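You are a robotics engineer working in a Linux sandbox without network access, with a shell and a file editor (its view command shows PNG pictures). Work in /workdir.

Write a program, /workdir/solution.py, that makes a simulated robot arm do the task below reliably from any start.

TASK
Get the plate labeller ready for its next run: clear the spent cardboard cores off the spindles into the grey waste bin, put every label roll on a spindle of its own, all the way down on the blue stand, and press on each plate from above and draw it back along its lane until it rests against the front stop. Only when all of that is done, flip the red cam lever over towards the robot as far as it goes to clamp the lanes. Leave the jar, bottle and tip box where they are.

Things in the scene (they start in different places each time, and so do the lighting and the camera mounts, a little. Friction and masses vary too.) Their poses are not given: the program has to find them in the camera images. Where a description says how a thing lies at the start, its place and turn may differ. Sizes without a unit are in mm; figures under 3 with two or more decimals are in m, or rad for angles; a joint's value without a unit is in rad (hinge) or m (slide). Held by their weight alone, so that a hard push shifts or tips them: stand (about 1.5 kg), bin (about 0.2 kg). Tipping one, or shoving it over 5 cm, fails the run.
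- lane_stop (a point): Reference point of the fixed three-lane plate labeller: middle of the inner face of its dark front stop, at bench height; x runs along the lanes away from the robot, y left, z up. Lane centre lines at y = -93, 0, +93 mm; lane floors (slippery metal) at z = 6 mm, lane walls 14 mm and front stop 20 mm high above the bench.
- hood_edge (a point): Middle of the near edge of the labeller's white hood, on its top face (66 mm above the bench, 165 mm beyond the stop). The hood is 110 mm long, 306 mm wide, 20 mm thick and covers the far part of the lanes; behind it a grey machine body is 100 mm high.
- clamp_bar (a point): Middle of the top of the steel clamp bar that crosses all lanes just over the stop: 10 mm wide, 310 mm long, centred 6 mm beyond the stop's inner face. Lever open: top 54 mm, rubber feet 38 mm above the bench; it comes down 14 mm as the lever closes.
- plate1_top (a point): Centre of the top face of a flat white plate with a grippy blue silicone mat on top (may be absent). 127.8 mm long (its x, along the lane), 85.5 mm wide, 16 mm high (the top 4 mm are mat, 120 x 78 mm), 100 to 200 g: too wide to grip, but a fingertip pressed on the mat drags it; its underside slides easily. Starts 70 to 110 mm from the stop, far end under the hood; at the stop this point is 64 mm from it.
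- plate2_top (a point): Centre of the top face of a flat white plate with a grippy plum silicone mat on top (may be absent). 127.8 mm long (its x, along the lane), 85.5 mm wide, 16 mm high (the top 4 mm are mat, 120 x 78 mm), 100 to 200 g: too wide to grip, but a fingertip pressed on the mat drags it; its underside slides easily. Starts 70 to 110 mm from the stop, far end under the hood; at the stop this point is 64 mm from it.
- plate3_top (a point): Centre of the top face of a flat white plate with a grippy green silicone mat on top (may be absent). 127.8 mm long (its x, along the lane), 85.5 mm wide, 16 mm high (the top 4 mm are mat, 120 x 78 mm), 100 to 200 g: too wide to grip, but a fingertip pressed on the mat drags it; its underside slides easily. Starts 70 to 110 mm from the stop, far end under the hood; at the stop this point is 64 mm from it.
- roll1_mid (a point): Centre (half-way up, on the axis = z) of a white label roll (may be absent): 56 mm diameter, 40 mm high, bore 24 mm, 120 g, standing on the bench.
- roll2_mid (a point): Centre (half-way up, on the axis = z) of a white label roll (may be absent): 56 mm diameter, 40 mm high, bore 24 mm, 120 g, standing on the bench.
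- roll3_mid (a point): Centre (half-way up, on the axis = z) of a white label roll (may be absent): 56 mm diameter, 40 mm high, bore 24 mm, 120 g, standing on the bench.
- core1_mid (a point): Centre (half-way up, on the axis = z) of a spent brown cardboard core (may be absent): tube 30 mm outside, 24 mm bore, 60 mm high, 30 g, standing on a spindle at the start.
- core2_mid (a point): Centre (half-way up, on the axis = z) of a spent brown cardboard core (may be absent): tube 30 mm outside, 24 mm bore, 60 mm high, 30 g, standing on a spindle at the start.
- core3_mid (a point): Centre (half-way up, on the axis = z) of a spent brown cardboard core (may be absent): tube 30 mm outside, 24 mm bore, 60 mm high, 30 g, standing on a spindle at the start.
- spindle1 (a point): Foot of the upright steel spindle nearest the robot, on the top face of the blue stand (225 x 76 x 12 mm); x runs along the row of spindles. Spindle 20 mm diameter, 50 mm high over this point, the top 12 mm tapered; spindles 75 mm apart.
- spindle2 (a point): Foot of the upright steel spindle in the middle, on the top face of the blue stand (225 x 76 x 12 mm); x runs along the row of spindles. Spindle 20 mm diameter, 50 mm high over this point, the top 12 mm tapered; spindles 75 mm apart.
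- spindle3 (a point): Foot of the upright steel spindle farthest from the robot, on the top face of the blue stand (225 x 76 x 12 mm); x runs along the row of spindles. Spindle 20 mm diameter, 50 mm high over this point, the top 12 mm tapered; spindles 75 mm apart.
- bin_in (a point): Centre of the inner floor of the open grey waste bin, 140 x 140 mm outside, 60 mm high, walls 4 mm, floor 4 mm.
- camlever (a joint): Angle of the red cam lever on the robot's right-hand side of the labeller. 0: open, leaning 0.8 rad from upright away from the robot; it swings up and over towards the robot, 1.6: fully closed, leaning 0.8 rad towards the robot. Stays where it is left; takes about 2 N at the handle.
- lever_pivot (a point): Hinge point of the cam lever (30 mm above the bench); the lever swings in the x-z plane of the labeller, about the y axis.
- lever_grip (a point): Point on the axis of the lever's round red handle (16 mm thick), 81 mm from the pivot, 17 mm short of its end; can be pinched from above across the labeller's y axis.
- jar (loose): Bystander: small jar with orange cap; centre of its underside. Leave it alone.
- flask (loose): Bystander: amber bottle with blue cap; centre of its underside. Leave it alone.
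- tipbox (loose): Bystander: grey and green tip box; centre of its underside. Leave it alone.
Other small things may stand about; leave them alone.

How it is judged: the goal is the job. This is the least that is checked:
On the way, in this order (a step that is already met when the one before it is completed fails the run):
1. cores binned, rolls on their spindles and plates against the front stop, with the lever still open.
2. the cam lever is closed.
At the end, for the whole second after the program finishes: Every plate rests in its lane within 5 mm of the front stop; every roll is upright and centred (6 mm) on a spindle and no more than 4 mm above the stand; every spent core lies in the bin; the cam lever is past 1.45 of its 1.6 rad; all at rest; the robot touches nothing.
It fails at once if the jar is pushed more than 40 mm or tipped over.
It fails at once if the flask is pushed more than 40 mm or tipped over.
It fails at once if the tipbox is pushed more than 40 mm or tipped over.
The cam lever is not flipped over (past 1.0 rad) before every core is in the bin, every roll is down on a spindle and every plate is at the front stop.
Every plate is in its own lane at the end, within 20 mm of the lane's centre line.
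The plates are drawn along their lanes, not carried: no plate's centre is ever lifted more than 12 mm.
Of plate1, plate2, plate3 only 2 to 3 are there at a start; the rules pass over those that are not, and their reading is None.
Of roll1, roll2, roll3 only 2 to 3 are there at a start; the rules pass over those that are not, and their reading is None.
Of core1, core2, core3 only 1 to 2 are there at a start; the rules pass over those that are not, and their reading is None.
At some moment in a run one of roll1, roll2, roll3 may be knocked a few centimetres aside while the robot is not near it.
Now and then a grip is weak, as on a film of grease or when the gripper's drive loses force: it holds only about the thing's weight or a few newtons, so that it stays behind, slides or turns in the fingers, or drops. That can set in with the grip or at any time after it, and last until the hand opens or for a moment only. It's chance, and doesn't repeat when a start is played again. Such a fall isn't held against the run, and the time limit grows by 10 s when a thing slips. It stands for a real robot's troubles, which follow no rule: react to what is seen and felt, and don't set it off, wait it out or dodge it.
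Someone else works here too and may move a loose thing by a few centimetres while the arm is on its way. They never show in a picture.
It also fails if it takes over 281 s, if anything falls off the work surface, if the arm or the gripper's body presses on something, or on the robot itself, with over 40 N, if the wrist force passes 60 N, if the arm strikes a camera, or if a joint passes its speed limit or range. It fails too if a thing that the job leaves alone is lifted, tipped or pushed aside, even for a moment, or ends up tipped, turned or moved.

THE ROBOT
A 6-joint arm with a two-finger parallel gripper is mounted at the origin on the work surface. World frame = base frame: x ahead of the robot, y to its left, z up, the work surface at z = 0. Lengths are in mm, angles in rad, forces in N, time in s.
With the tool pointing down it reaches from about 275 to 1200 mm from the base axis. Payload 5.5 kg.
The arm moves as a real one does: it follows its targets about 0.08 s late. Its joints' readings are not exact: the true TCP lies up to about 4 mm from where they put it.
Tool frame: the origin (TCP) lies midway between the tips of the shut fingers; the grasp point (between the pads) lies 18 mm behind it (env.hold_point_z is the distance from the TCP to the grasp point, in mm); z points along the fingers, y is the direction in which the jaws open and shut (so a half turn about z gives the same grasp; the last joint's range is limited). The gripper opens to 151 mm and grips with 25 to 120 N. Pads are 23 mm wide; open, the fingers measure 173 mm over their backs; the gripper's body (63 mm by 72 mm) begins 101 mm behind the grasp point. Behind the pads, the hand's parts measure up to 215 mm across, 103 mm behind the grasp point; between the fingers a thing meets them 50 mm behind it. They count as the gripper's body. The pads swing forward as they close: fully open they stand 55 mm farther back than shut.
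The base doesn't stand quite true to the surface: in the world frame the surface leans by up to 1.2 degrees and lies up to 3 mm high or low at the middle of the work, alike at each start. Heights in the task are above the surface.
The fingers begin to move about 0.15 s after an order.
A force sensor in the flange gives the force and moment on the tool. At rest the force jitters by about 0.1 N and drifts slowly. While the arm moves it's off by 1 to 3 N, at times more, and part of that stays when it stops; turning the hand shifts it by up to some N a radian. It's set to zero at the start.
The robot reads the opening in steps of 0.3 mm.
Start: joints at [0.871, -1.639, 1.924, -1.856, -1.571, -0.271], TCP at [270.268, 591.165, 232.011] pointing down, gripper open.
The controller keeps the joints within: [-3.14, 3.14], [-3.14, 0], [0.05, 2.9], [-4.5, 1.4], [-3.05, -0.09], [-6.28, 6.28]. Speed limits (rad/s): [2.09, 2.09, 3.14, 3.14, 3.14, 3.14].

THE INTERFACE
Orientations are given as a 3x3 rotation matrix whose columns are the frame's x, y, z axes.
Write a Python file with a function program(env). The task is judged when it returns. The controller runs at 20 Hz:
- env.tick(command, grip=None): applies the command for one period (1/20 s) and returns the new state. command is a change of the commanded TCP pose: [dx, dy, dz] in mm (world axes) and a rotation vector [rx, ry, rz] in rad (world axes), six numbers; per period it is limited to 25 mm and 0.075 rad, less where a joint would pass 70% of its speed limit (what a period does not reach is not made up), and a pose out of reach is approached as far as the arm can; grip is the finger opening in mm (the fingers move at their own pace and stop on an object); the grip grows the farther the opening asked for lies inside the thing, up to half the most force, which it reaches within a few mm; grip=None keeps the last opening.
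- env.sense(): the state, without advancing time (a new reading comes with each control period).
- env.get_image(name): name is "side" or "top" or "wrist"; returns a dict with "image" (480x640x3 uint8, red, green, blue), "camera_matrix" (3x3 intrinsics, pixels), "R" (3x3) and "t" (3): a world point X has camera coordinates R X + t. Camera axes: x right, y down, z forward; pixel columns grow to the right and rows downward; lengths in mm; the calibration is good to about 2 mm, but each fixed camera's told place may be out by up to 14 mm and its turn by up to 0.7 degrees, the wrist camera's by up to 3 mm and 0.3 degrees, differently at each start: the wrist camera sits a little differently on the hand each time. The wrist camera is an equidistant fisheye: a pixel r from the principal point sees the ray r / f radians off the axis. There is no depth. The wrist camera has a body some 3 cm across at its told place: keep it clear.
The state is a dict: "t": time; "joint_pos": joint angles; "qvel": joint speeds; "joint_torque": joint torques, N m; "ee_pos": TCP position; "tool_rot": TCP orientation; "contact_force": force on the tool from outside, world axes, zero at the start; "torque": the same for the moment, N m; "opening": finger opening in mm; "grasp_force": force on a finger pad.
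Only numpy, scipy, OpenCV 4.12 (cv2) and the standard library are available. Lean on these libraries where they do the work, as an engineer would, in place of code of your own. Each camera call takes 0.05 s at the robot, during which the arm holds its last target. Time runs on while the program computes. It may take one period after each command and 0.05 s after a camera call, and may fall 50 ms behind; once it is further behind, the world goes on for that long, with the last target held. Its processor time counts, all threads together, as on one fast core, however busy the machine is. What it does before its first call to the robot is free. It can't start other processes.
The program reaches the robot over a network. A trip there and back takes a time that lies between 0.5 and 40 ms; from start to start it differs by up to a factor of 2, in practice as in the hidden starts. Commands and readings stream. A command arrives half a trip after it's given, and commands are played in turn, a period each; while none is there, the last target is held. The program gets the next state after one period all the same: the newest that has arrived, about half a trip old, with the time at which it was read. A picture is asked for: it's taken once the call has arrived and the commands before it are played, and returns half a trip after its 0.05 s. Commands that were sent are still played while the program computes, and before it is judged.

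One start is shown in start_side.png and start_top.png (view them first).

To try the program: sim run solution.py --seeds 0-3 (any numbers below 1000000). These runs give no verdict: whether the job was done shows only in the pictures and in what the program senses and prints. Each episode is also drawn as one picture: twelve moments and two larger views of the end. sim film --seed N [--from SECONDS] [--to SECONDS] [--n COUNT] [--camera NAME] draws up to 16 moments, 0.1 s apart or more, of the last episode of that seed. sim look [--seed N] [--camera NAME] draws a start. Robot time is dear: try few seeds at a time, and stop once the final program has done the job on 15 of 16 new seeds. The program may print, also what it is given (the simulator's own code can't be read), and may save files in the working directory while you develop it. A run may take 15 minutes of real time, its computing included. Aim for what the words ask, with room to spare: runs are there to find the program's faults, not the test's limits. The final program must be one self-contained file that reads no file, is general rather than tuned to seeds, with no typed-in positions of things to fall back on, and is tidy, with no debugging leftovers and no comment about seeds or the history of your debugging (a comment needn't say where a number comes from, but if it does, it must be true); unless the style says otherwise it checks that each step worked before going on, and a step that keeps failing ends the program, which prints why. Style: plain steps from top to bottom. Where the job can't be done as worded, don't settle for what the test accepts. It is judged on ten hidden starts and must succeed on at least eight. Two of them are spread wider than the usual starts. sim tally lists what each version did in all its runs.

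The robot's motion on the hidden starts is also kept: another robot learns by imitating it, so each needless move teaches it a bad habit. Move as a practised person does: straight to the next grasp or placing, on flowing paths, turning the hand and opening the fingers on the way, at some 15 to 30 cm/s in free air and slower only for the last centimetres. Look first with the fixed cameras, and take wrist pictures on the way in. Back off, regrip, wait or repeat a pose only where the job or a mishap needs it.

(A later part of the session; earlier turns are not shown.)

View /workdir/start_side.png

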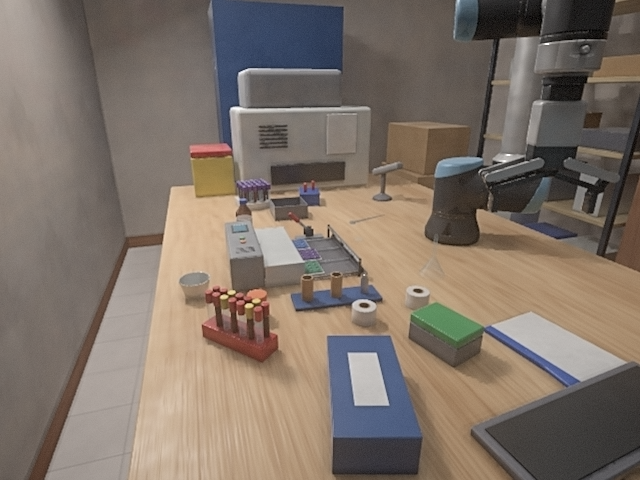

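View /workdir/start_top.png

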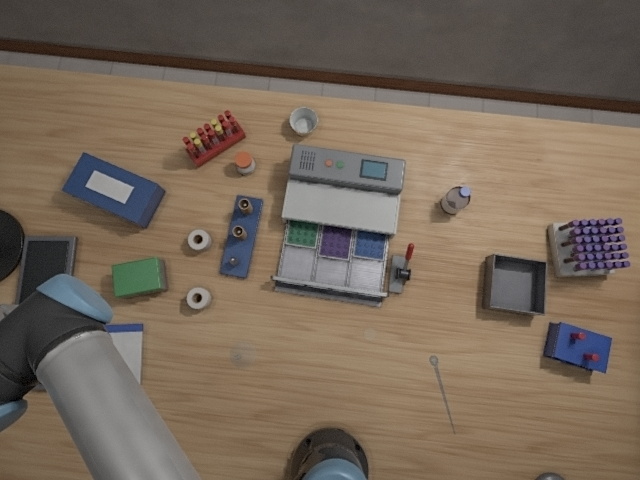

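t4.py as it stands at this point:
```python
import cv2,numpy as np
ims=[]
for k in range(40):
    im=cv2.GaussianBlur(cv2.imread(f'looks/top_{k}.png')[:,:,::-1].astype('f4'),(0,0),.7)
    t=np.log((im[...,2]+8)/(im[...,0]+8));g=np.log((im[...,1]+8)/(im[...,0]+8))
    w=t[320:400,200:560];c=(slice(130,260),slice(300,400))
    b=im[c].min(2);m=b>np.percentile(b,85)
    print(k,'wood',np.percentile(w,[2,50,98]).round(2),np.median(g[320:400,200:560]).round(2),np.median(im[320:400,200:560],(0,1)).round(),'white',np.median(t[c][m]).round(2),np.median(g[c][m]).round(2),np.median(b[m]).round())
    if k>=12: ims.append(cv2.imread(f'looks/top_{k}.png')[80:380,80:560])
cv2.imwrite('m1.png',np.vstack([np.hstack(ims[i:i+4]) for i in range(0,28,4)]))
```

```bash
cd /workdir; cat > solution.py <<'E'
"""Get the plate labeller ready: bin the spent cores, load the rolls, draw the plates, close the lever.

Units are mm, rad, N and s. A pose is [x, y, z, yaw], with z the height of the bench under the thing.
"""
import cv2
import numpy as np
from scipy.optimize import least_squares
from scipy.spatial.transform import Rotation

cv2.setNumThreads(1)

PERIOD = 0.05
FAST, ACCELERATION, TURN_RATE = 280.0, 900.0, 0.9
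TRIES = 4
UP = np.array([0.0, 0.0, 1.0])

STAND_TOP, SPINDLE_TOP, SPINDLES = 12.0, 62.0, (-75.0, 0.0, 75.0)
CORE_WIDTH, CORE_HEIGHT, CORE_HANG = 30.0, 60.0, 36.0    # hang: how far a held thing ends below the TCP
ROLL_WIDTH, ROLL_HEIGHT, ROLL_HANG = 56.0, 40.0, 8.0
BIN_FLOOR, BIN_RIM = 4.0, 60.0
LANES, MAT_TOP, HOOD_EDGE, HOOD_TOP = (93.0, 0.0, -93.0), 22.0, 165.0, 66.0
PIVOT_HEIGHT, LEVER_LEAN, GRIP_RADIUS, HANDLE_RADIUS = 30.0, 0.8, 81.0, 77.0
OVER_LOW, OVER_TALL = 90.0, 155.0    # heights that clear the job's things, and the bottle or lever


class Failed(Exception):
    """A step cannot be done; the message says why."""


# ---------------------------------------------------------------- geometry

def norm(vector):
    return np.linalg.norm(vector, axis=-1)


def apart(a, b):
    """Distance between two places, seen from above."""
    return norm(np.asarray(a)[..., :2] - np.asarray(b)[..., :2])


def level(place, z):
    return np.array([place[0], place[1], z])


def turned(yaw):
    c, s = np.cos(yaw), np.sin(yaw)
    return np.array([[c, -s, 0.0], [s, c, 0.0], [0.0, 0.0, 1.0]])


def at(pose, points):
    """World position of points given in the frame of a pose."""
    return np.asarray(points, float) @ turned(pose[3]).T + pose[:3]


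def within(pose, points):
    """Position of world points in the frame of a pose."""
    return (np.asarray(points, float) - pose[:3]) @ turned(pose[3])


def down(yaw):
    """Tool pointing down with its x axis, the camera's side, along yaw."""
    return Rotation.from_euler("xz", [np.pi, yaw])


def grid(half_x, half_y, cell, z=0.0):
    xs, ys = (cell * np.arange(-round(half / cell), round(half / cell) + 1) for half in (half_x, half_y))
    x, y = np.meshgrid(xs, ys, indexing="ij")
    return np.dstack([x, y, np.full_like(x, z)])


def beyond_box(points, half_x, half_y):
    """How far points lie outside a box about the origin (negative inside)."""
    return np.maximum(abs(points[..., 0]) - half_x, abs(points[..., 1]) - half_y)


def rounded(corners, radius):
    """Evenly spaced points along a polyline whose corners are rounded off."""
    points = [corners[0]]
    u = np.linspace(0, 1, 40)[:, None]
    for i in range(1, len(corners) - 1):
        corner = corners[i]
        ends = []
        for j in (i - 1, i + 1):
            leg = corners[j] - corner
            share = 1.0 if j in (0, len(corners) - 1) else 0.5
            ends.append(corner + leg * min(radius / max(norm(leg), 1e-6), share))
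        points.extend((1 - u) ** 2 * ends[0] + 2 * u * (1 - u) * corner + u ** 2 * ends[1])
    points = np.array(points + [corners[-1]])
    run = np.r_[0, np.cumsum(norm(np.diff(points, axis=0)) + 1e-6)]
    even = np.linspace(0, run[-1], max(int(run[-1] / 2), 8))
    return even, np.column_stack([np.interp(even, run, axis) for axis in points.T])


# ---------------------------------------------------------------- pictures

def ramp(value, low, high):
    return np.clip((value - low) / (high - low), 0, 1)


def ratio(rgb, a, b):
    """Log ratio of two colour channels: the same in light and in shadow."""
    return np.log((rgb[..., a] + 8) / (rgb[..., b] + 8))


def unlike_wood(rgb):
    return ramp(ratio(rgb, 2, 0), -0.24, -0.12)


def grey(rgb):
    return unlike_wood(rgb) * ramp(ratio(rgb, 2, 0), 0.35, 0.25) * ramp(abs(ratio(rgb, 1, 0)), 0.25, 0.15)


def white(rgb):
    return grey(rgb) * ramp(rgb[..., 1], 55, 85)


def blue(rgb):
    return ramp(ratio(rgb, 2, 0), 0.08, 0.22) * ramp(ratio(rgb, 1, 0), -0.1, -0.03)


def red(rgb):
    return ramp(ratio(rgb, 0, 1), 0.35, 0.5)


def mat_colour(rgb):
    """Strength of any of the mats' colours: green, plum or blue."""
    return np.maximum(np.maximum(ratio(rgb, 1, 0), ratio(rgb, 2, 1)), ratio(rgb, 2, 0))


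class View:
    """A picture with its camera model; shift corrects the camera's told place."""

    def __init__(self, shot, fisheye, shift):
        self.image = cv2.GaussianBlur(shot["image"].astype(np.float32), (3, 3), 0.6)
        self.matrix, self.axes, self.fisheye = shot["camera_matrix"], shot["R"], fisheye
        self.eye = shift - shot["R"].T @ shot["t"]

    def project(self, points):
        ray = (points - self.eye) @ self.axes.T
        off_axis = np.hypot(ray[..., 0], ray[..., 1]) + 1e-9
        scale = np.arctan2(off_axis, ray[..., 2]) / off_axis if self.fisheye else 1 / ray[..., 2]
        return ray[..., :2] * scale[..., None] * np.diag(self.matrix)[:2] + self.matrix[:2, 2]

    def covers(self, points):
        pixels = self.project(points)
        return np.all((pixels > 1) & (pixels < np.array(self.image.shape[1::-1]) - 2), axis=-1)

    def colours(self, points):
        """Colours at a 2-d array of world points; beyond the picture's border they read as bare wood."""
        pixels = self.project(points).astype(np.float32)
        return cv2.remap(self.image, pixels, None, cv2.INTER_LINEAR, borderValue=(150, 128, 102))


def mean_under(picture, mask):
    return cv2.filter2D(picture, -1, (mask / mask.sum()).astype(np.float32))


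def find_box(seen, points, half_x, half_y, yaws):
    """Score, place and yaw of the box that best matches a colour map sampled at a grid of points."""
    cell, size = apart(points[0, 0], points[0, 1]), np.hypot(half_x, half_y) + 20
    matches = []
    for yaw in yaws:
        beyond = beyond_box(grid(size, size, cell) @ turned(yaw), half_x, half_y)
        inner, rim = beyond < 0, (beyond > 0) & (beyond < 20)
        kernel = (inner / inner.sum() - rim / rim.sum()).astype(np.float32)
        _, score, _, (column, row) = cv2.minMaxLoc(cv2.filter2D(seen, -1, kernel, borderType=cv2.BORDER_CONSTANT))
        matches.append((score, points[row, column], yaw))
    return max(matches, key=lambda match: match[0])


def find_rings(view, points):
    """Centres of the white rings, the size of a roll's face, on a level grid of points."""
    seen = white(view.colours(points))
    radius = norm(grid(46, 46, apart(points[0, 0], points[0, 1])))
    face = mean_under(seen, (radius > 16) & (radius < 26))
    score = face - np.maximum(mean_under(seen, radius < 11), 0.7 * mean_under(seen, (radius > 36) & (radius < 46)))
    count, labels = cv2.connectedComponents((score > 0.55).astype(np.uint8))
    return [points[labels == label].mean(axis=0) for label in range(1, count)]


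# An outline is an array with a row per edge point: position, outward direction, and the weights
# of the colour mix that is higher on the inside of that edge.
ON_WOOD, BLUE_ON_WOOD, BRIGHT, DARK = (-1, 0, 1.5), (-1, 0, 1), (0.7, 0, 0), (-0.5, -0.5, 0)


def edge(start, end, z, outward, mix, count=16):
    places = np.linspace(start, end, count + 2)[1:-1]
    return np.array([[*place, z, *outward, 0, *mix] for place in places])


def box_outline(half_x, half_y, z, mix):
    ends = [edge((s * half_x, -half_y), (s * half_x, half_y), z, (s, 0), mix) for s in (-1, 1)]
    sides = [edge((-half_x, s * half_y), (half_x, s * half_y), z, (0, s), mix) for s in (-1, 1)]
    return np.vstack(ends + sides)


def circle(radius, z, outward, mix):
    spokes = [np.array([np.cos(a), np.sin(a)]) for a in np.linspace(0, 2 * np.pi, 32, endpoint=False)]
    return np.array([[*(radius * spoke), z, *(outward * spoke), 0, *mix] for spoke in spokes])


def silhouette(outline, view, pose, drop):
    """The outline with the edges that face the camera moved down the side wall seen there."""
    facing = np.sum((within(pose, view.eye) - outline[:, :3]) * outline[:, 3:6], axis=1) > 0
    outline = outline.copy()
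    outline[facing, 2] -= drop
    return outline


STAND_OUTLINE = box_outline(112.2, 37.7, STAND_TOP, BLUE_ON_WOOD)
BIN_OUTLINE = box_outline(70, 70, BIN_RIM, BLUE_ON_WOOD)
ROLL_OUTLINE = np.vstack([circle(27.8, ROLL_HEIGHT, 1, ON_WOOD), circle(13.5, ROLL_HEIGHT, -1, (0, 0, 0.7))])
HOOD_OUTLINE = np.vstack([edge((HOOD_EDGE, -135), (HOOD_EDGE, 135), HOOD_TOP, (-1, 0), BRIGHT, 36)]
                         + [edge((HOOD_EDGE, s * 153), (275, s * 153), HOOD_TOP, (0, s), ON_WOOD) for s in (-1, 1)])
LABELLER_OUTLINE = np.vstack([HOOD_OUTLINE, edge((-24, -140), (-24, 140), 3, (-1, 0), BLUE_ON_WOOD)])
OPEN_PADS_OUTLINE = np.vstack([edge((-10, s * 75.5), (11, s * 75.5), 57.3, (0, -s), DARK, 8) for s in (-1, 1)]
                              + [edge((11.1, s * 78), (11.1, s * 84), 57.3, (1, 0), DARK, 5) for s in (-1, 1)])


def fit_outline(view, outline, guess, spread, reach):
    """Refine a pose so that the outline lies on the picture's edges, looked for within reach of it.

    Spread is how far each number of the guess may be out. Also returns the share of the outline found.
    """
    pose, spread = np.array(guess, float), np.array(spread, float)
    spots, outward, mix = outline[:, :3], outline[:, 3:6], outline[:, 6:]
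    rows = np.arange(len(outline))
    pixel = norm(view.eye - pose[:3]) / view.matrix[0, 0]
    for span in (reach, max(reach / 2, 3 * pixel), 3 * pixel):
        offsets = np.arange(-span - pixel, span + pixel, pixel / 2)
        probes = at(pose, spots[:, None] + offsets[:, None] * outward[:, None])
        profile = np.einsum("ijk,ik->ij", view.colours(probes), mix)
        fall = profile[:, :-2] - profile[:, 2:]
        peak = fall[:, 1:-1].argmax(axis=1) + 1
        before, top, after = (fall[rows, peak + i] for i in (-1, 0, 1))
        offset = offsets[peak + 1] + pixel / 4 * np.clip((before - after) / (before - 2 * top + after - 1e-6), -1, 1)
        clear = (top > max(4, 0.35 * np.percentile(top, 80))) & view.covers(probes).all(axis=1)
        found = view.project(at(pose, spots + offset[:, None] * outward))
        along = view.project(at(pose, spots + np.cross(outward, UP))) - view.project(at(pose, spots))
        across = along[:, ::-1] * [1, -1] / norm(along)[:, None]

        def misses(trial):
            return np.sum((view.project(at(trial, spots)) - found) * across, axis=1)[clear]

        def costs(trial):
            miss, soft = misses(trial), span / pixel / 5
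            return np.r_[np.sign(miss) * soft * np.sqrt(np.log1p((miss / soft) ** 2)), (trial - guess) / spread]

        pose = least_squares(costs, pose, method="lm", x_scale=spread, ftol=1e-3).x
    return pose, np.sum(abs(misses(pose)) < 1) / len(outline)


# ---------------------------------------------------------------- the robot

class Robot:
    """Smooth moves, guarded moves, the gripper and the cameras."""

    def __init__(self, env):
        self.env = env
        self.state = env.sense()
        self.pos = np.array(self.state["ee_pos"], float)
        self.rot = Rotation.from_matrix(self.state["tool_rot"])
        self.velocity = np.zeros(3)
        self.forces = [self.state["contact_force"]]
        self.top_shift, self.wrist_shift = np.zeros(3), np.zeros(3)
        self.mount = Rotation.identity(), np.zeros(3)

    def calibrate_wrist_camera(self):
        """Find where the camera really sits on the hand from its view of the wide open pads."""
        shot = self.env.get_image("wrist")
        told = View(shot, True, np.zeros(3))
        self.mount = Rotation.from_matrix(shot["R"]) * self.rot, self.rot.inv().apply(told.eye - self.pos)
        hand = np.r_[self.pos, self.yaw()]
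        seen, share = fit_outline(told, OPEN_PADS_OUTLINE, hand, (3, 3, 3, 1e-4), 5)
        if share > 0.5:
            self.wrist_shift = self.rot.inv().apply(self.pos - seen[:3])

    def look(self):
        """Take a wrist picture; the view also tells where the TCP was at that moment."""
        shot = self.env.get_image("wrist")
        rot = Rotation.from_matrix(shot["R"]).inv() * self.mount[0]
        view = View(shot, True, rot.apply(self.wrist_shift))
        view.tcp = view.eye - rot.apply(self.mount[1] + self.wrist_shift)
        return view

    def look_from_top(self):
        return View(self.env.get_image("top"), False, self.top_shift)

    def yaw(self):
        x, y, _ = self.rot.apply([1, 0, 0])
        return np.arctan2(y, x)

    def force(self, periods=1):
        return np.mean(self.forces[-periods:], axis=0)

    def step(self, pos, rot=None, opening=None):
        rot = self.rot if rot is None else rot
        self.state = self.env.tick(np.r_[pos - self.pos, (rot * self.rot.inv()).as_rotvec()], opening)
        self.forces.append(self.state["contact_force"])
        self.velocity = (pos - self.pos) / PERIOD
        self.pos, self.rot = np.array(pos, float), rot

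    def wait(self, periods):
        for _ in range(periods):
            self.step(self.pos)

    def move(self, *points, rot=None, opening=None, speed=FAST, arrive=0.0, short=0.0, radius=45.0, until=None):
        """Flow through the points. Returns False if until() cut the move off.

        The move ends at speed arrive, and short of the last point by short, for the next one to carry on.
        """
        start_speed = norm(self.velocity)
        corners = [self.pos]
        if start_speed > 30:
            corners.append(self.pos + self.velocity * min(0.1, norm(points[0] - self.pos) / 3 / start_speed))
        for point in points:
            if norm(point - corners[-1]) > 0.5 or point is points[-1]:
                corners.append(np.array(point, float))
        run, path = rounded(corners, radius)
        heading = np.gradient(path, run, axis=0)
        bend = norm(np.gradient(heading, run, axis=0))
        end = max(np.searchsorted(run, run[-1] - short, "right"), 4)
        run, path, bend = run[:end], path[:end], bend[:end]

        first = self.rot
        turn = np.zeros(3) if rot is None else (rot * first.inv()).as_rotvec()
        speed = min(speed, TURN_RATE * run[-1] / max(norm(turn), 1e-6))
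        squared = np.minimum(speed ** 2, np.maximum(1.3 * ACCELERATION / (bend + 1e-9), 50 ** 2))
        squared[0], squared[-1] = min(start_speed, speed) ** 2, min(arrive, speed) ** 2
        gain = 2 * ACCELERATION * run
        squared = np.minimum.accumulate(squared - gain) + gain
        squared = np.minimum.accumulate((squared + gain)[::-1])[::-1] - gain
        speeds = np.sqrt(np.maximum(squared, 0))
        times = np.r_[0, np.cumsum(2 * np.diff(run) / (speeds[1:] + speeds[:-1] + 1e-9))]
        count = max(round(times[-1] / PERIOD), int(norm(turn) / TURN_RATE / PERIOD), 1)
        for u in np.linspace(0, 1, count + 1)[1:]:
            pos = np.array([np.interp(u * times[-1], times, axis) for axis in path.T])
            self.step(pos, Rotation.from_rotvec(turn * u * u * (3 - 2 * u)) * first, opening)
            if until and until():
                return False
        if not arrive:
            self.velocity = np.zeros(3)
        return True

    def travel(self, goal, height, **how):
        """Rise to a height, cross over and come down on the goal."""
        height = max(height, goal[2])
        rise = [level(self.pos, height)] if self.pos[2] < height - 10 else []
        return self.move(*rise, level(goal, height), goal, **how)

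    def lower(self, goal, speed, limit=12.0, **how):
        """Move down to the goal. Returns False, having eased off, if something pushes back first."""
        rest = self.force(4)[2]
        if self.move(goal, speed=speed, until=lambda: self.force()[2] - rest > limit, **how):
            return True
        self.step(self.state["ee_pos"] + UP)
        self.velocity = np.zeros(3)
        return False

    def set_fingers(self, opening):
        """Order an opening and wait until the fingers have got there or stopped on something."""
        for period in range(30):
            before = self.state["opening"]
            self.step(self.pos, opening=opening)
            if abs(self.state["opening"] - opening) < 2 or period > 5 and abs(self.state["opening"] - before) < 0.2:
                return

    def holds(self, width):
        return abs(self.state["opening"] - width) < 5


# ---------------------------------------------------------------- the scene

class Scene:
    """What is known of the bench: found in the top picture, then kept up to date from the wrist."""

    def __init__(self, view):
        self.heights = {}
        self.area = grid(400, 680, 4.0) + [580, 0, 0]
        coarse = self.area[::2, ::2]
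        rgb = view.colours(coarse + 40 * UP)
        ahead = np.arange(-0.6, 0.61, 0.1)

        score, middle, yaw = find_box(unlike_wood(rgb), coarse, 200, 150, ahead)
        guess = np.r_[at(np.r_[middle, yaw], [-176, 0, 0]), yaw]
        self.labeller, share = fit_outline(view, LABELLER_OUTLINE, guess, (20, 20, 1, 0.2), 24)
        if score < 0.5 or share < 0.4:
            raise Failed("the labeller is not in the top picture")
        elsewhere = beyond_box(within(self.labeller, coarse) - [170, 0, 0], 215, 165) > 0

        score, middle, yaw = find_box(blue(rgb), coarse, 112, 38, np.arange(-1.5, 1.6, 0.1))
        self.stand, share = fit_outline(view, STAND_OUTLINE, np.r_[middle, yaw], (20, 20, 1, 0.2), 18)
        if score < 0.4 or share < 0.5:
            raise Failed("the stand is not in the top picture")

        score, middle, yaw = find_box(grey(rgb) * elsewhere.astype(np.float32), coarse, 74, 74, np.arange(-0.75, 0.8, 0.15))
        self.bin = np.r_[middle, yaw]
        if score < 0.5 or not self.see_bin(view):
            raise Failed("the bin is not in the top picture")

        self.cores = [i for i in range(len(SPINDLES)) if self.is_taken(view, i)]
        self.loaded = []
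        self.rolls = [level(ring, 0) for ring in find_rings(view, self.area + ROLL_HEIGHT * UP)]
        self.gaps = {lane: gap for lane in LANES if (gap := self.plate_gap(view, lane)) is not None}
        self.map_obstacles(view)

    def map_obstacles(self, view):
        """Distance maps to all that stands about: solid leaves out stand and rolls, tall all the low things."""
        rgb = view.colours(self.area + 25 * UP)
        solid = (unlike_wood(rgb) > 0.9) | (red(rgb) > 0.5)
        solid &= beyond_box(within(self.stand, self.area), 112, 38) > 16
        for roll in self.rolls:
            solid &= apart(self.area, roll) > 42
        tall = solid & (beyond_box(within(self.bin, self.area), 70, 70) > 18)
        tall &= beyond_box(within(self.labeller, self.area) - [120, 0, 0], 160, 160) > 12
        self.solid, self.tall = (
            4 * cv2.distanceTransform(1 - cv2.morphologyEx(mask.astype(np.uint8), cv2.MORPH_OPEN, np.ones((3, 3))),
                                      cv2.DIST_L2, 5) for mask in (solid, tall))

    def read_map(self, distances, points):
        cells = np.rint((points - self.area[0, 0])[:, :2] / 4).astype(int)
        return distances[tuple(np.clip(cells, 0, np.array(distances.shape) - 1).T)]

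    def shift(self, by):
        """Move everything placed by the top camera, once its error is known."""
        self.area = self.area + by
        for place in (self.labeller, self.bin, *self.rolls):
            place[:3] += by

    def bench(self, place):
        """The point on the bench under a place, on a plane through the heights measured so far."""
        if not self.heights:
            return level(place, 0.0)
        known = np.array(list(self.heights.values()))
        offsets = known - known.mean(axis=0)
        slope = np.linalg.solve(offsets[:, :2].T @ offsets[:, :2] + 100 ** 2 * np.eye(2), offsets[:, :2].T @ offsets[:, 2])
        return level(place, known[:, 2].mean() + slope @ (place[:2] - known[:, :2].mean(axis=0)))

    def safe_height(self, start, goal):
        """Height that clears whatever stands along a straight way."""
        return OVER_TALL if self.read_map(self.tall, np.linspace(start, goal, 60)).min() < 45 else OVER_LOW

    def spindle(self, index):
        return at(self.stand, [SPINDLES[index], 0, STAND_TOP])

    def is_taken(self, view, index):
        """Whether something wider than the spindle hides the blue stand around its foot."""
        sleeve = np.array([circle(13, z, 1, DARK)[:, :3] for z in (4, 12, 20, 28)])
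        return blue(view.colours(self.spindle(index) + sleeve)).mean() < 0.25

    def see_stand(self, view):
        points = grid(180, 120, 4.0, STAND_TOP) + self.stand[:3]
        _, middle, yaw = find_box(blue(view.colours(points)), points, 112, 38, self.stand[3] + np.array([-0.2, 0, 0.2]))
        fits = [fit_outline(view, silhouette(STAND_OUTLINE, view, guess, 5), guess, (5, 5, 1, 0.1), reach)
                for guess, reach in ((self.stand, 5), (np.r_[level(middle, self.stand[2]), yaw], 14))]
        pose, share = fits[fits[1][1] > fits[0][1] + 0.05]
        if share > 0.3:
            self.stand, self.heights["stand"] = pose, pose[:3]
        return share > 0.3

    def see_bin(self, view):
        points = grid(170, 170, 5.0, 40) + self.bin[:3]
        _, middle, yaw = find_box(grey(view.colours(points)), points, 72, 72, self.bin[3] + np.array([-0.2, 0, 0.2]))
        fits = [fit_outline(view, silhouette(BIN_OUTLINE, view, guess, BIN_RIM), guess, (9, 9, 2, 0.1), 14)
                for guess in (self.bin, np.r_[level(middle, self.bin[2]), yaw])]
        pose, share = max(fits, key=lambda fit: fit[1])
        if share > 0.35:
            self.bin = pose
            if view.fisheye:
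                self.heights["bin"] = pose[:3]
        return share > 0.35

    def see_labeller(self, view):
        guess = np.r_[self.bench(self.labeller), self.labeller[3]]
        pose, share = fit_outline(view, HOOD_OUTLINE, guess, (15, 15, 3, 0.05), 18)
        if share > 0.5:
            self.labeller, self.heights["labeller"] = pose, at(pose, [200, 0, 0])
        return share > 0.5

    def see_roll(self, view, near):
        """Foot of the roll that stands on the bench closest to a place, or None."""
        foot = self.bench(near)
        rings = [ring for ring in find_rings(view, grid(130, 130, 2.5, ROLL_HEIGHT) + foot)
                 if beyond_box(within(self.stand, ring), 112, 38) > 0]
        if not rings:
            return None
        guess = np.r_[self.bench(min(rings, key=lambda ring: apart(ring, near))), 0]
        pose, share = fit_outline(view, ROLL_OUTLINE, guess, (5, 5, 0.2, 1e-4), 4)
        return self.bench(pose) if share > 0.5 else None

    def plate_gap(self, view, lane):
        """Distance of a lane's plate from the front stop, or None if the lane is empty."""
        points = grid(64, 30, 1.0, MAT_TOP) + [84, lane, 0]
        strength = np.percentile(mat_colour(view.colours(at(self.labeller, points))), 70, axis=1)
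        if np.percentile(strength, 85) < 0.12:
            return None
        xs = points[strength > (np.percentile(strength, 85) + 0.04) / 2, 0, 0]
        return xs[0] - 4.4 if xs[-1] > 146 else xs[-1] - 123.4

    def roll_yaw(self, roll):
        """Hand yaw for gripping a roll: that of the stand, unless the fingers need another to get round it."""
        def room(yaw):
            pads = at(np.r_[roll, yaw], [[x, y, 0] for x in (-12, 0, 12) for y in (-50, 50)])
            knuckles = at(np.r_[roll, yaw], [[x, y, 0] for x in (-28, 0, 28) for y in (-68, -40, 40, 68)])
            return min(self.read_map(self.solid, np.vstack([pads, knuckles])).min(),
                       beyond_box(within(self.stand, pads), 112, 38).min(),
                       *(apart(pads, other).min() - ROLL_WIDTH / 2 for other in self.rolls if other is not roll), 10)
        turns = np.radians(sorted(range(-90, 91, 15), key=abs))
        return max(self.stand[3] + turns, key=room)

    def see_handle(self, view, near):
        """Middle of the lever's red handle in the labeller's frame, taken to be at its height at rest."""
        points = grid(110, 45, 1.5) + level(near, PIVOT_HEIGHT + HANDLE_RADIUS * np.cos(LEVER_LEAN))
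        mask = (red(view.colours(at(self.labeller, points))) > 0.5).astype(np.uint8)
        count, labels, stats, _ = cv2.connectedComponentsWithStats(mask)
        if count < 2 or stats[1:, cv2.CC_STAT_AREA].max() < 80:
            return None
        return points[labels == 1 + stats[1:, cv2.CC_STAT_AREA].argmax()].mean(axis=0)
E
cat > t5.py <<'E'
import pickle,glob,time,sys
import solution as S
from solution import *
np.set_printoptions(precision=2,suppress=True,linewidth=170)
d=pickle.load(open(sorted(glob.glob('data/start*'))[0],'rb'))
fb=S.find_box;fo=S.fit_outline;L=[]
def fb2(*a):
    r=fb(*a);L.append(f'b{r[0]:.2f}');return r
def fo2(*a):
    r=fo(*a);L.append(f'f{r[1]:.2f}');return r
S.find_box=fb2;S.fit_outline=fo2
ims=[]
for k in range(*map(int,sys.argv[1:3])):
    im=cv2.imread(f'looks/top_{k}.png');v=View(dict(d['top'],image=im[:,:,::-1]),False,np.zeros(3));L.clear()
    t=time.time()
    try: s=Scene(v)
    except Failed as e: print(k,e,L);ims.append(im[80:380,80:560]);continue
    t=time.time()-t
    tk=[round(float(blue(v.colours(s.spindle(i)+np.array([circle(13, z, 1, DARK)[:, :3] for z in (4, 12, 20, 28)]))).mean()),2) for i in range(3)]
    print(k,f'{t:.2f}',' '.join(L),tk,len(s.rolls),{int(a):int(b) for a,b in s.gaps.items()},s.see_handle(v,[64,-195]))
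    def dots(P,c):
        for u in v.project(P).reshape(-1,2): cv2.circle(im,tuple(np.rint(u).astype(int).tolist()),1,c,-1)
    for u in v.project(s.area[s.tall==0]+25*UP).astype(int):
        if 0<=u[0]<640 and 0<=u[1]<480: im[u[1],u[0]]=(255,0,255)
    dots(at(s.labeller,LABELLER_OUTLINE[:,:3]),(0,0,255));dots(at(s.stand,STAND_OUTLINE[::2,:3]),(0,255,255));dots(at(s.bin,BIN_OUTLINE[::2,:3]),(0,255,0))
    for i in s.cores: dots(s.spindle(i)[None]+60*UP,(0,255,0))
    for r in s.rolls: dots(at(np.r_[r,s.roll_yaw(r)],[[x,y,40] for x in (-12,0,12) for y in (-50,-40,40,50)]),(255,0,0))
    ims.append(im[80:380,80:560])
cv2.imwrite('m1.png',np.vstack([np.hstack(ims[i:i+4]) for i in range(0,min(len(ims),24),4)]))
E
python3 t5.py 12 40; cp m1.png m2.png; python3 t5.py 0 12
```

View /workdir/m2.png

```text
12 0.41 b0.74 f0.62 b0.70 f0.98 b0.89 b0.89 f0.52 f0.58 [0.0, 0.92, 0.0] 3 {93: 79, 0: 111, -93: 89} [ 114.41 -189.29   83.65]
13 0.40 b0.74 f0.62 b0.75 f0.81 b0.87 b0.90 f0.58 f0.69 [0.81, 0.0, 0.92] 4 {93: 78, 0: 111, -93: 78} [ 117.72 -191.15   83.65]
14 0.44 b0.69 f0.57 b0.78 f1.00 b0.88 b0.90 f0.59 f0.59 [0.0, 0.0, 0.96] 2 {93: 100, 0: 93, -93: 99} [ 121.84 -188.17   83.65]
15 0.44 b0.71 f0.60 b0.56 f0.78 b0.84 b0.86 f0.59 f0.64 [0.0, 0.0, 0.68] 3 {93: 96, 0: 92, -93: 96} [ 114.14 -194.21   83.65]
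16 0.41 b0.79 f0.55 b0.78 f0.75 b0.89 b0.90 f0.70 f0.70 [1.0, 0.0, 0.96] 3 {93: 81, -93: 99} [ 117.05 -192.7    83.65]
17 0.40 b0.67 f0.81 b0.70 f1.00 b0.88 b0.89 f0.62 f0.62 [0.75, 0.84, 0.0] 3 {93: 78, 0: 104, -93: 83} [ 116.15 -190.49   83.65]
18 0.41 b0.74 f0.57 b0.78 f0.77 b0.93 b0.90 f0.75 f0.73 [0.9, 0.01, 0.96] 2 {93: 112, -93: 114} [ 121.34 -184.3    83.65]
19 0.42 b0.80 f0.60 b0.66 f0.86 b0.84 b0.88 f0.62 f0.61 [0.0, 0.84, 0.0] 2 {93: 91, -93: 86} [ 117.38 -184.72   83.65]
20 0.40 b0.76 f0.61 b0.78 f1.00 b0.78 b0.82 f0.58 f0.58 [0.95, 0.0, 0.94] 2 {93: 89, -93: 94} [ 122.41 -185.     83.65]
21 0.41 b0.74 f0.75 b0.67 f1.00 b0.87 b0.88 f0.73 f0.73 [0.0, 0.0, 0.85] 3 {93: 109, 0: 109, -93: 97} [ 111.21 -193.07   83.65]
22 0.40 b0.66 f0.69 b0.76 f1.00 b0.87 b0.86 f0.92 f0.92 [0.0, 0.0, 0.79] 3 {93: 90, 0: 74, -93: 91} [ 114.28 -194.61   83.65]
23 0.42 b0.76 f0.48 b0.81 f1.00 b0.86 b0.89 f0.48 f0.52 [0.02, 0.96, 0.97] 2 {93: 78, 0: 104, -93: 101} [ 114.43 -185.65   83.65]
24 0.40 b0.75 f0.60 b0.66 f1.00 b0.85 b0.82 f0.91 f0.94 [0.85, 0.0, 0.0] 3 {93: 113, 0: 105} [ 117.88 -188.89   83.65]
25 0.45 b0.77 f0.49 b0.57 f0.75 b0.75 b0.78 f0.59 f0.59 [0.01, 0.0, 0.61] 3 {93: 86, -93: 71} [ 119.81 -180.94   83.65]
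26 0.43 b0.79 f0.62 b0.74 f0.78 b0.87 b0.88 f0.59 f0.61 [0.0, 0.0, 0.81] 3 {93: 116, 0: 100, -93: 109} [ 117.47 -182.98   83.65]
27 0.53 b0.76 f0.50 b0.69 f0.98 b0.84 b0.86 f0.45 f0.50 [0.0, 0.94, 0.0] 2 {0: 80, -93: 107} [ 109.09 -186.3    83.65]
28 0.53 b0.77 f0.46 b0.68 f0.75 b0.88 b0.89 f0.55 f0.56 [0.95, 0.0, 0.0] 3 {93: 108, 0: 96, -93: 76} [ 109.09 -184.18   83.65]
29 0.52 b0.69 f0.81 b0.73 f1.00 b0.78 b0.77 f0.94 f0.94 [0.0, 0.97, 0.01] 2 {93: 113, 0: 75, -93: 78} [ 108.77 -193.69   83.65]
30 0.54 b0.76 f0.81 b0.80 f0.98 b0.88 b0.90 f0.50 f0.50 [0.85, 0.94, 0.0] 3 {93: 109, 0: 90, -93: 106} [ 124.27 -190.01   83.65]
31 0.54 b0.82 f0.62 b0.77 f0.75 b0.84 b0.88 f0.56 f0.62 [0.94, 1.0, 0.0] 2 {93: 105, 0: 115} [ 117.71 -193.19   83.65]
32 0.52 b0.69 f0.81 b0.78 f1.00 b0.93 b0.92 f0.72 f0.70 [0.84, 0.92, 0.0] 4 {93: 99, 0: 107, -93: 101} [ 117.58 -191.44   83.65]
33 0.47 b0.65 f0.81 b0.78 f1.00 b0.87 b0.83 f0.89 f0.86 [0.0, 0.97, 0.93] 2 {93: 79, 0: 82, -93: 98} [ 121.97 -191.61   83.65]
34 0.42 b0.78 f0.58 b0.54 f0.75 b0.69 b0.73 f0.50 f0.50 [0.0, 0.43, 0.62] 2 {93: 103, 0: 94, -93: 92} [ 116.52 -191.61   83.65]
35 0.42 b0.63 f0.79 b0.59 f1.00 b0.90 b0.90 f0.95 f0.97 [0.0, 0.0, 0.41] 4 {93: 92, -93: 82} [ 123.48 -190.74   83.65]
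36 0.40 b0.68 f0.64 b0.77 f1.00 b0.86 b0.89 f0.58 f0.56 [0.82, 0.0, 0.0] 2 {93: 96, 0: 78, -93: 96} [ 110.01 -192.78   83.65]
37 0.40 b0.76 f0.77 b0.83 f1.00 b0.89 b0.86 f0.86 f0.86 [0.0, 0.95, 0.8] 2 {93: 85, 0: 82, -93: 87} [ 116.17 -191.76   83.65]
38 0.41 b0.75 f0.51 b0.74 f0.98 b0.84 b0.88 f0.52 f0.52 [0.94, 0.0, 0.0] 2 {93: 100, 0: 88} [ 112.72 -186.72   83.65]
39 0.47 b0.75 f0.54 b0.66 f0.86 b0.85 b0.91 f0.52 f0.50 [0.97, 0.0, 0.0] 3 {93: 85, 0: 112, -93: 97} [ 117.8  -181.78   83.65]
0 0.44 b0.65 f0.81 b0.84 f1.00 b0.90 b0.88 f0.75 f0.75 [0.95, 0.0, 0.91] 2 {93: 109, -93: 107} [ 123.9  -190.64   83.65]
1 0.41 b0.81 f0.61 b0.72 f0.75 b0.84 b0.86 f0.77 f0.77 [0.0, 0.98, 0.0] 3 {93: 90, 0: 98} [ 124.98 -182.88   83.65]
2 0.50 b0.81 f0.62 b0.78 f0.75 b0.84 b0.86 f0.48 f0.64 [0.0, 1.0, 1.0] 3 {93: 92, 0: 86, -93: 99} [ 113.73 -188.74   83.65]
3 0.51 b0.74 f0.54 b0.75 f0.95 b0.89 b0.90 f0.69 f0.69 [0.03, 0.07, 0.92] 3 {93: 95, 0: 106, -93: 81} [ 121.55 -185.81   83.65]
4 0.41 b0.84 f0.62 b0.70 f0.81 b0.85 b0.90 f0.50 f0.56 [0.0, 0.94, 0.0] 3 {93: 95, 0: 111, -93: 101} [ 117.06 -183.     83.65]
5 0.41 b0.76 f0.62 b0.89 f1.00 b0.90 b0.90 f0.75 f0.75 [0.02, 0.98, 0.93] 3 {93: 93, 0: 78, -93: 78} [ 113.75 -192.18   83.65]
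6 0.50 b0.71 f0.80 b0.59 f1.00 b0.87 b0.93 f0.56 f0.55 [0.0, 0.0, 0.56] 2 {93: 76, 0: 103} [ 124.04 -188.91   83.65]
7 0.48 b0.71 f0.46 b0.73 f1.00 b0.87 b0.89 f0.73 f0.73 [0.9, 0.0, 0.0] 3 {93: 85, 0: 106, -93: 87} [ 122.87 -190.95   83.65]
8 0.40 b0.72 f0.62 b0.74 f1.00 b0.89 b0.92 f0.53 f0.53 [0.0, 0.99, 0.0] 3 {93: 84, 0: 81, -93: 111} [ 126.32 -187.42   83.65]
9 0.39 b0.80 f0.61 b0.71 f0.80 b0.89 b0.91 f0.91 f0.91 [0.0, 0.97, 0.0] 2 {93: 77, 0: 77, -93: 104} [ 115.55 -184.48   83.65]
10 0.40 b0.80 f0.62 b0.68 f0.97 b0.84 b0.90 f0.56 f0.58 [1.0, 0.0, 0.0] 3 {93: 100, 0: 94, -93: 98} [ 113.82 -184.93   83.65]
11 0.40 b0.81 f0.55 b0.70 f0.75 b0.86 b0.91 f0.61 f0.61 [0.0, 0.0, 0.99] 3 {0: 115, -93: 84} [ 120.33 -190.92   83.65]
```

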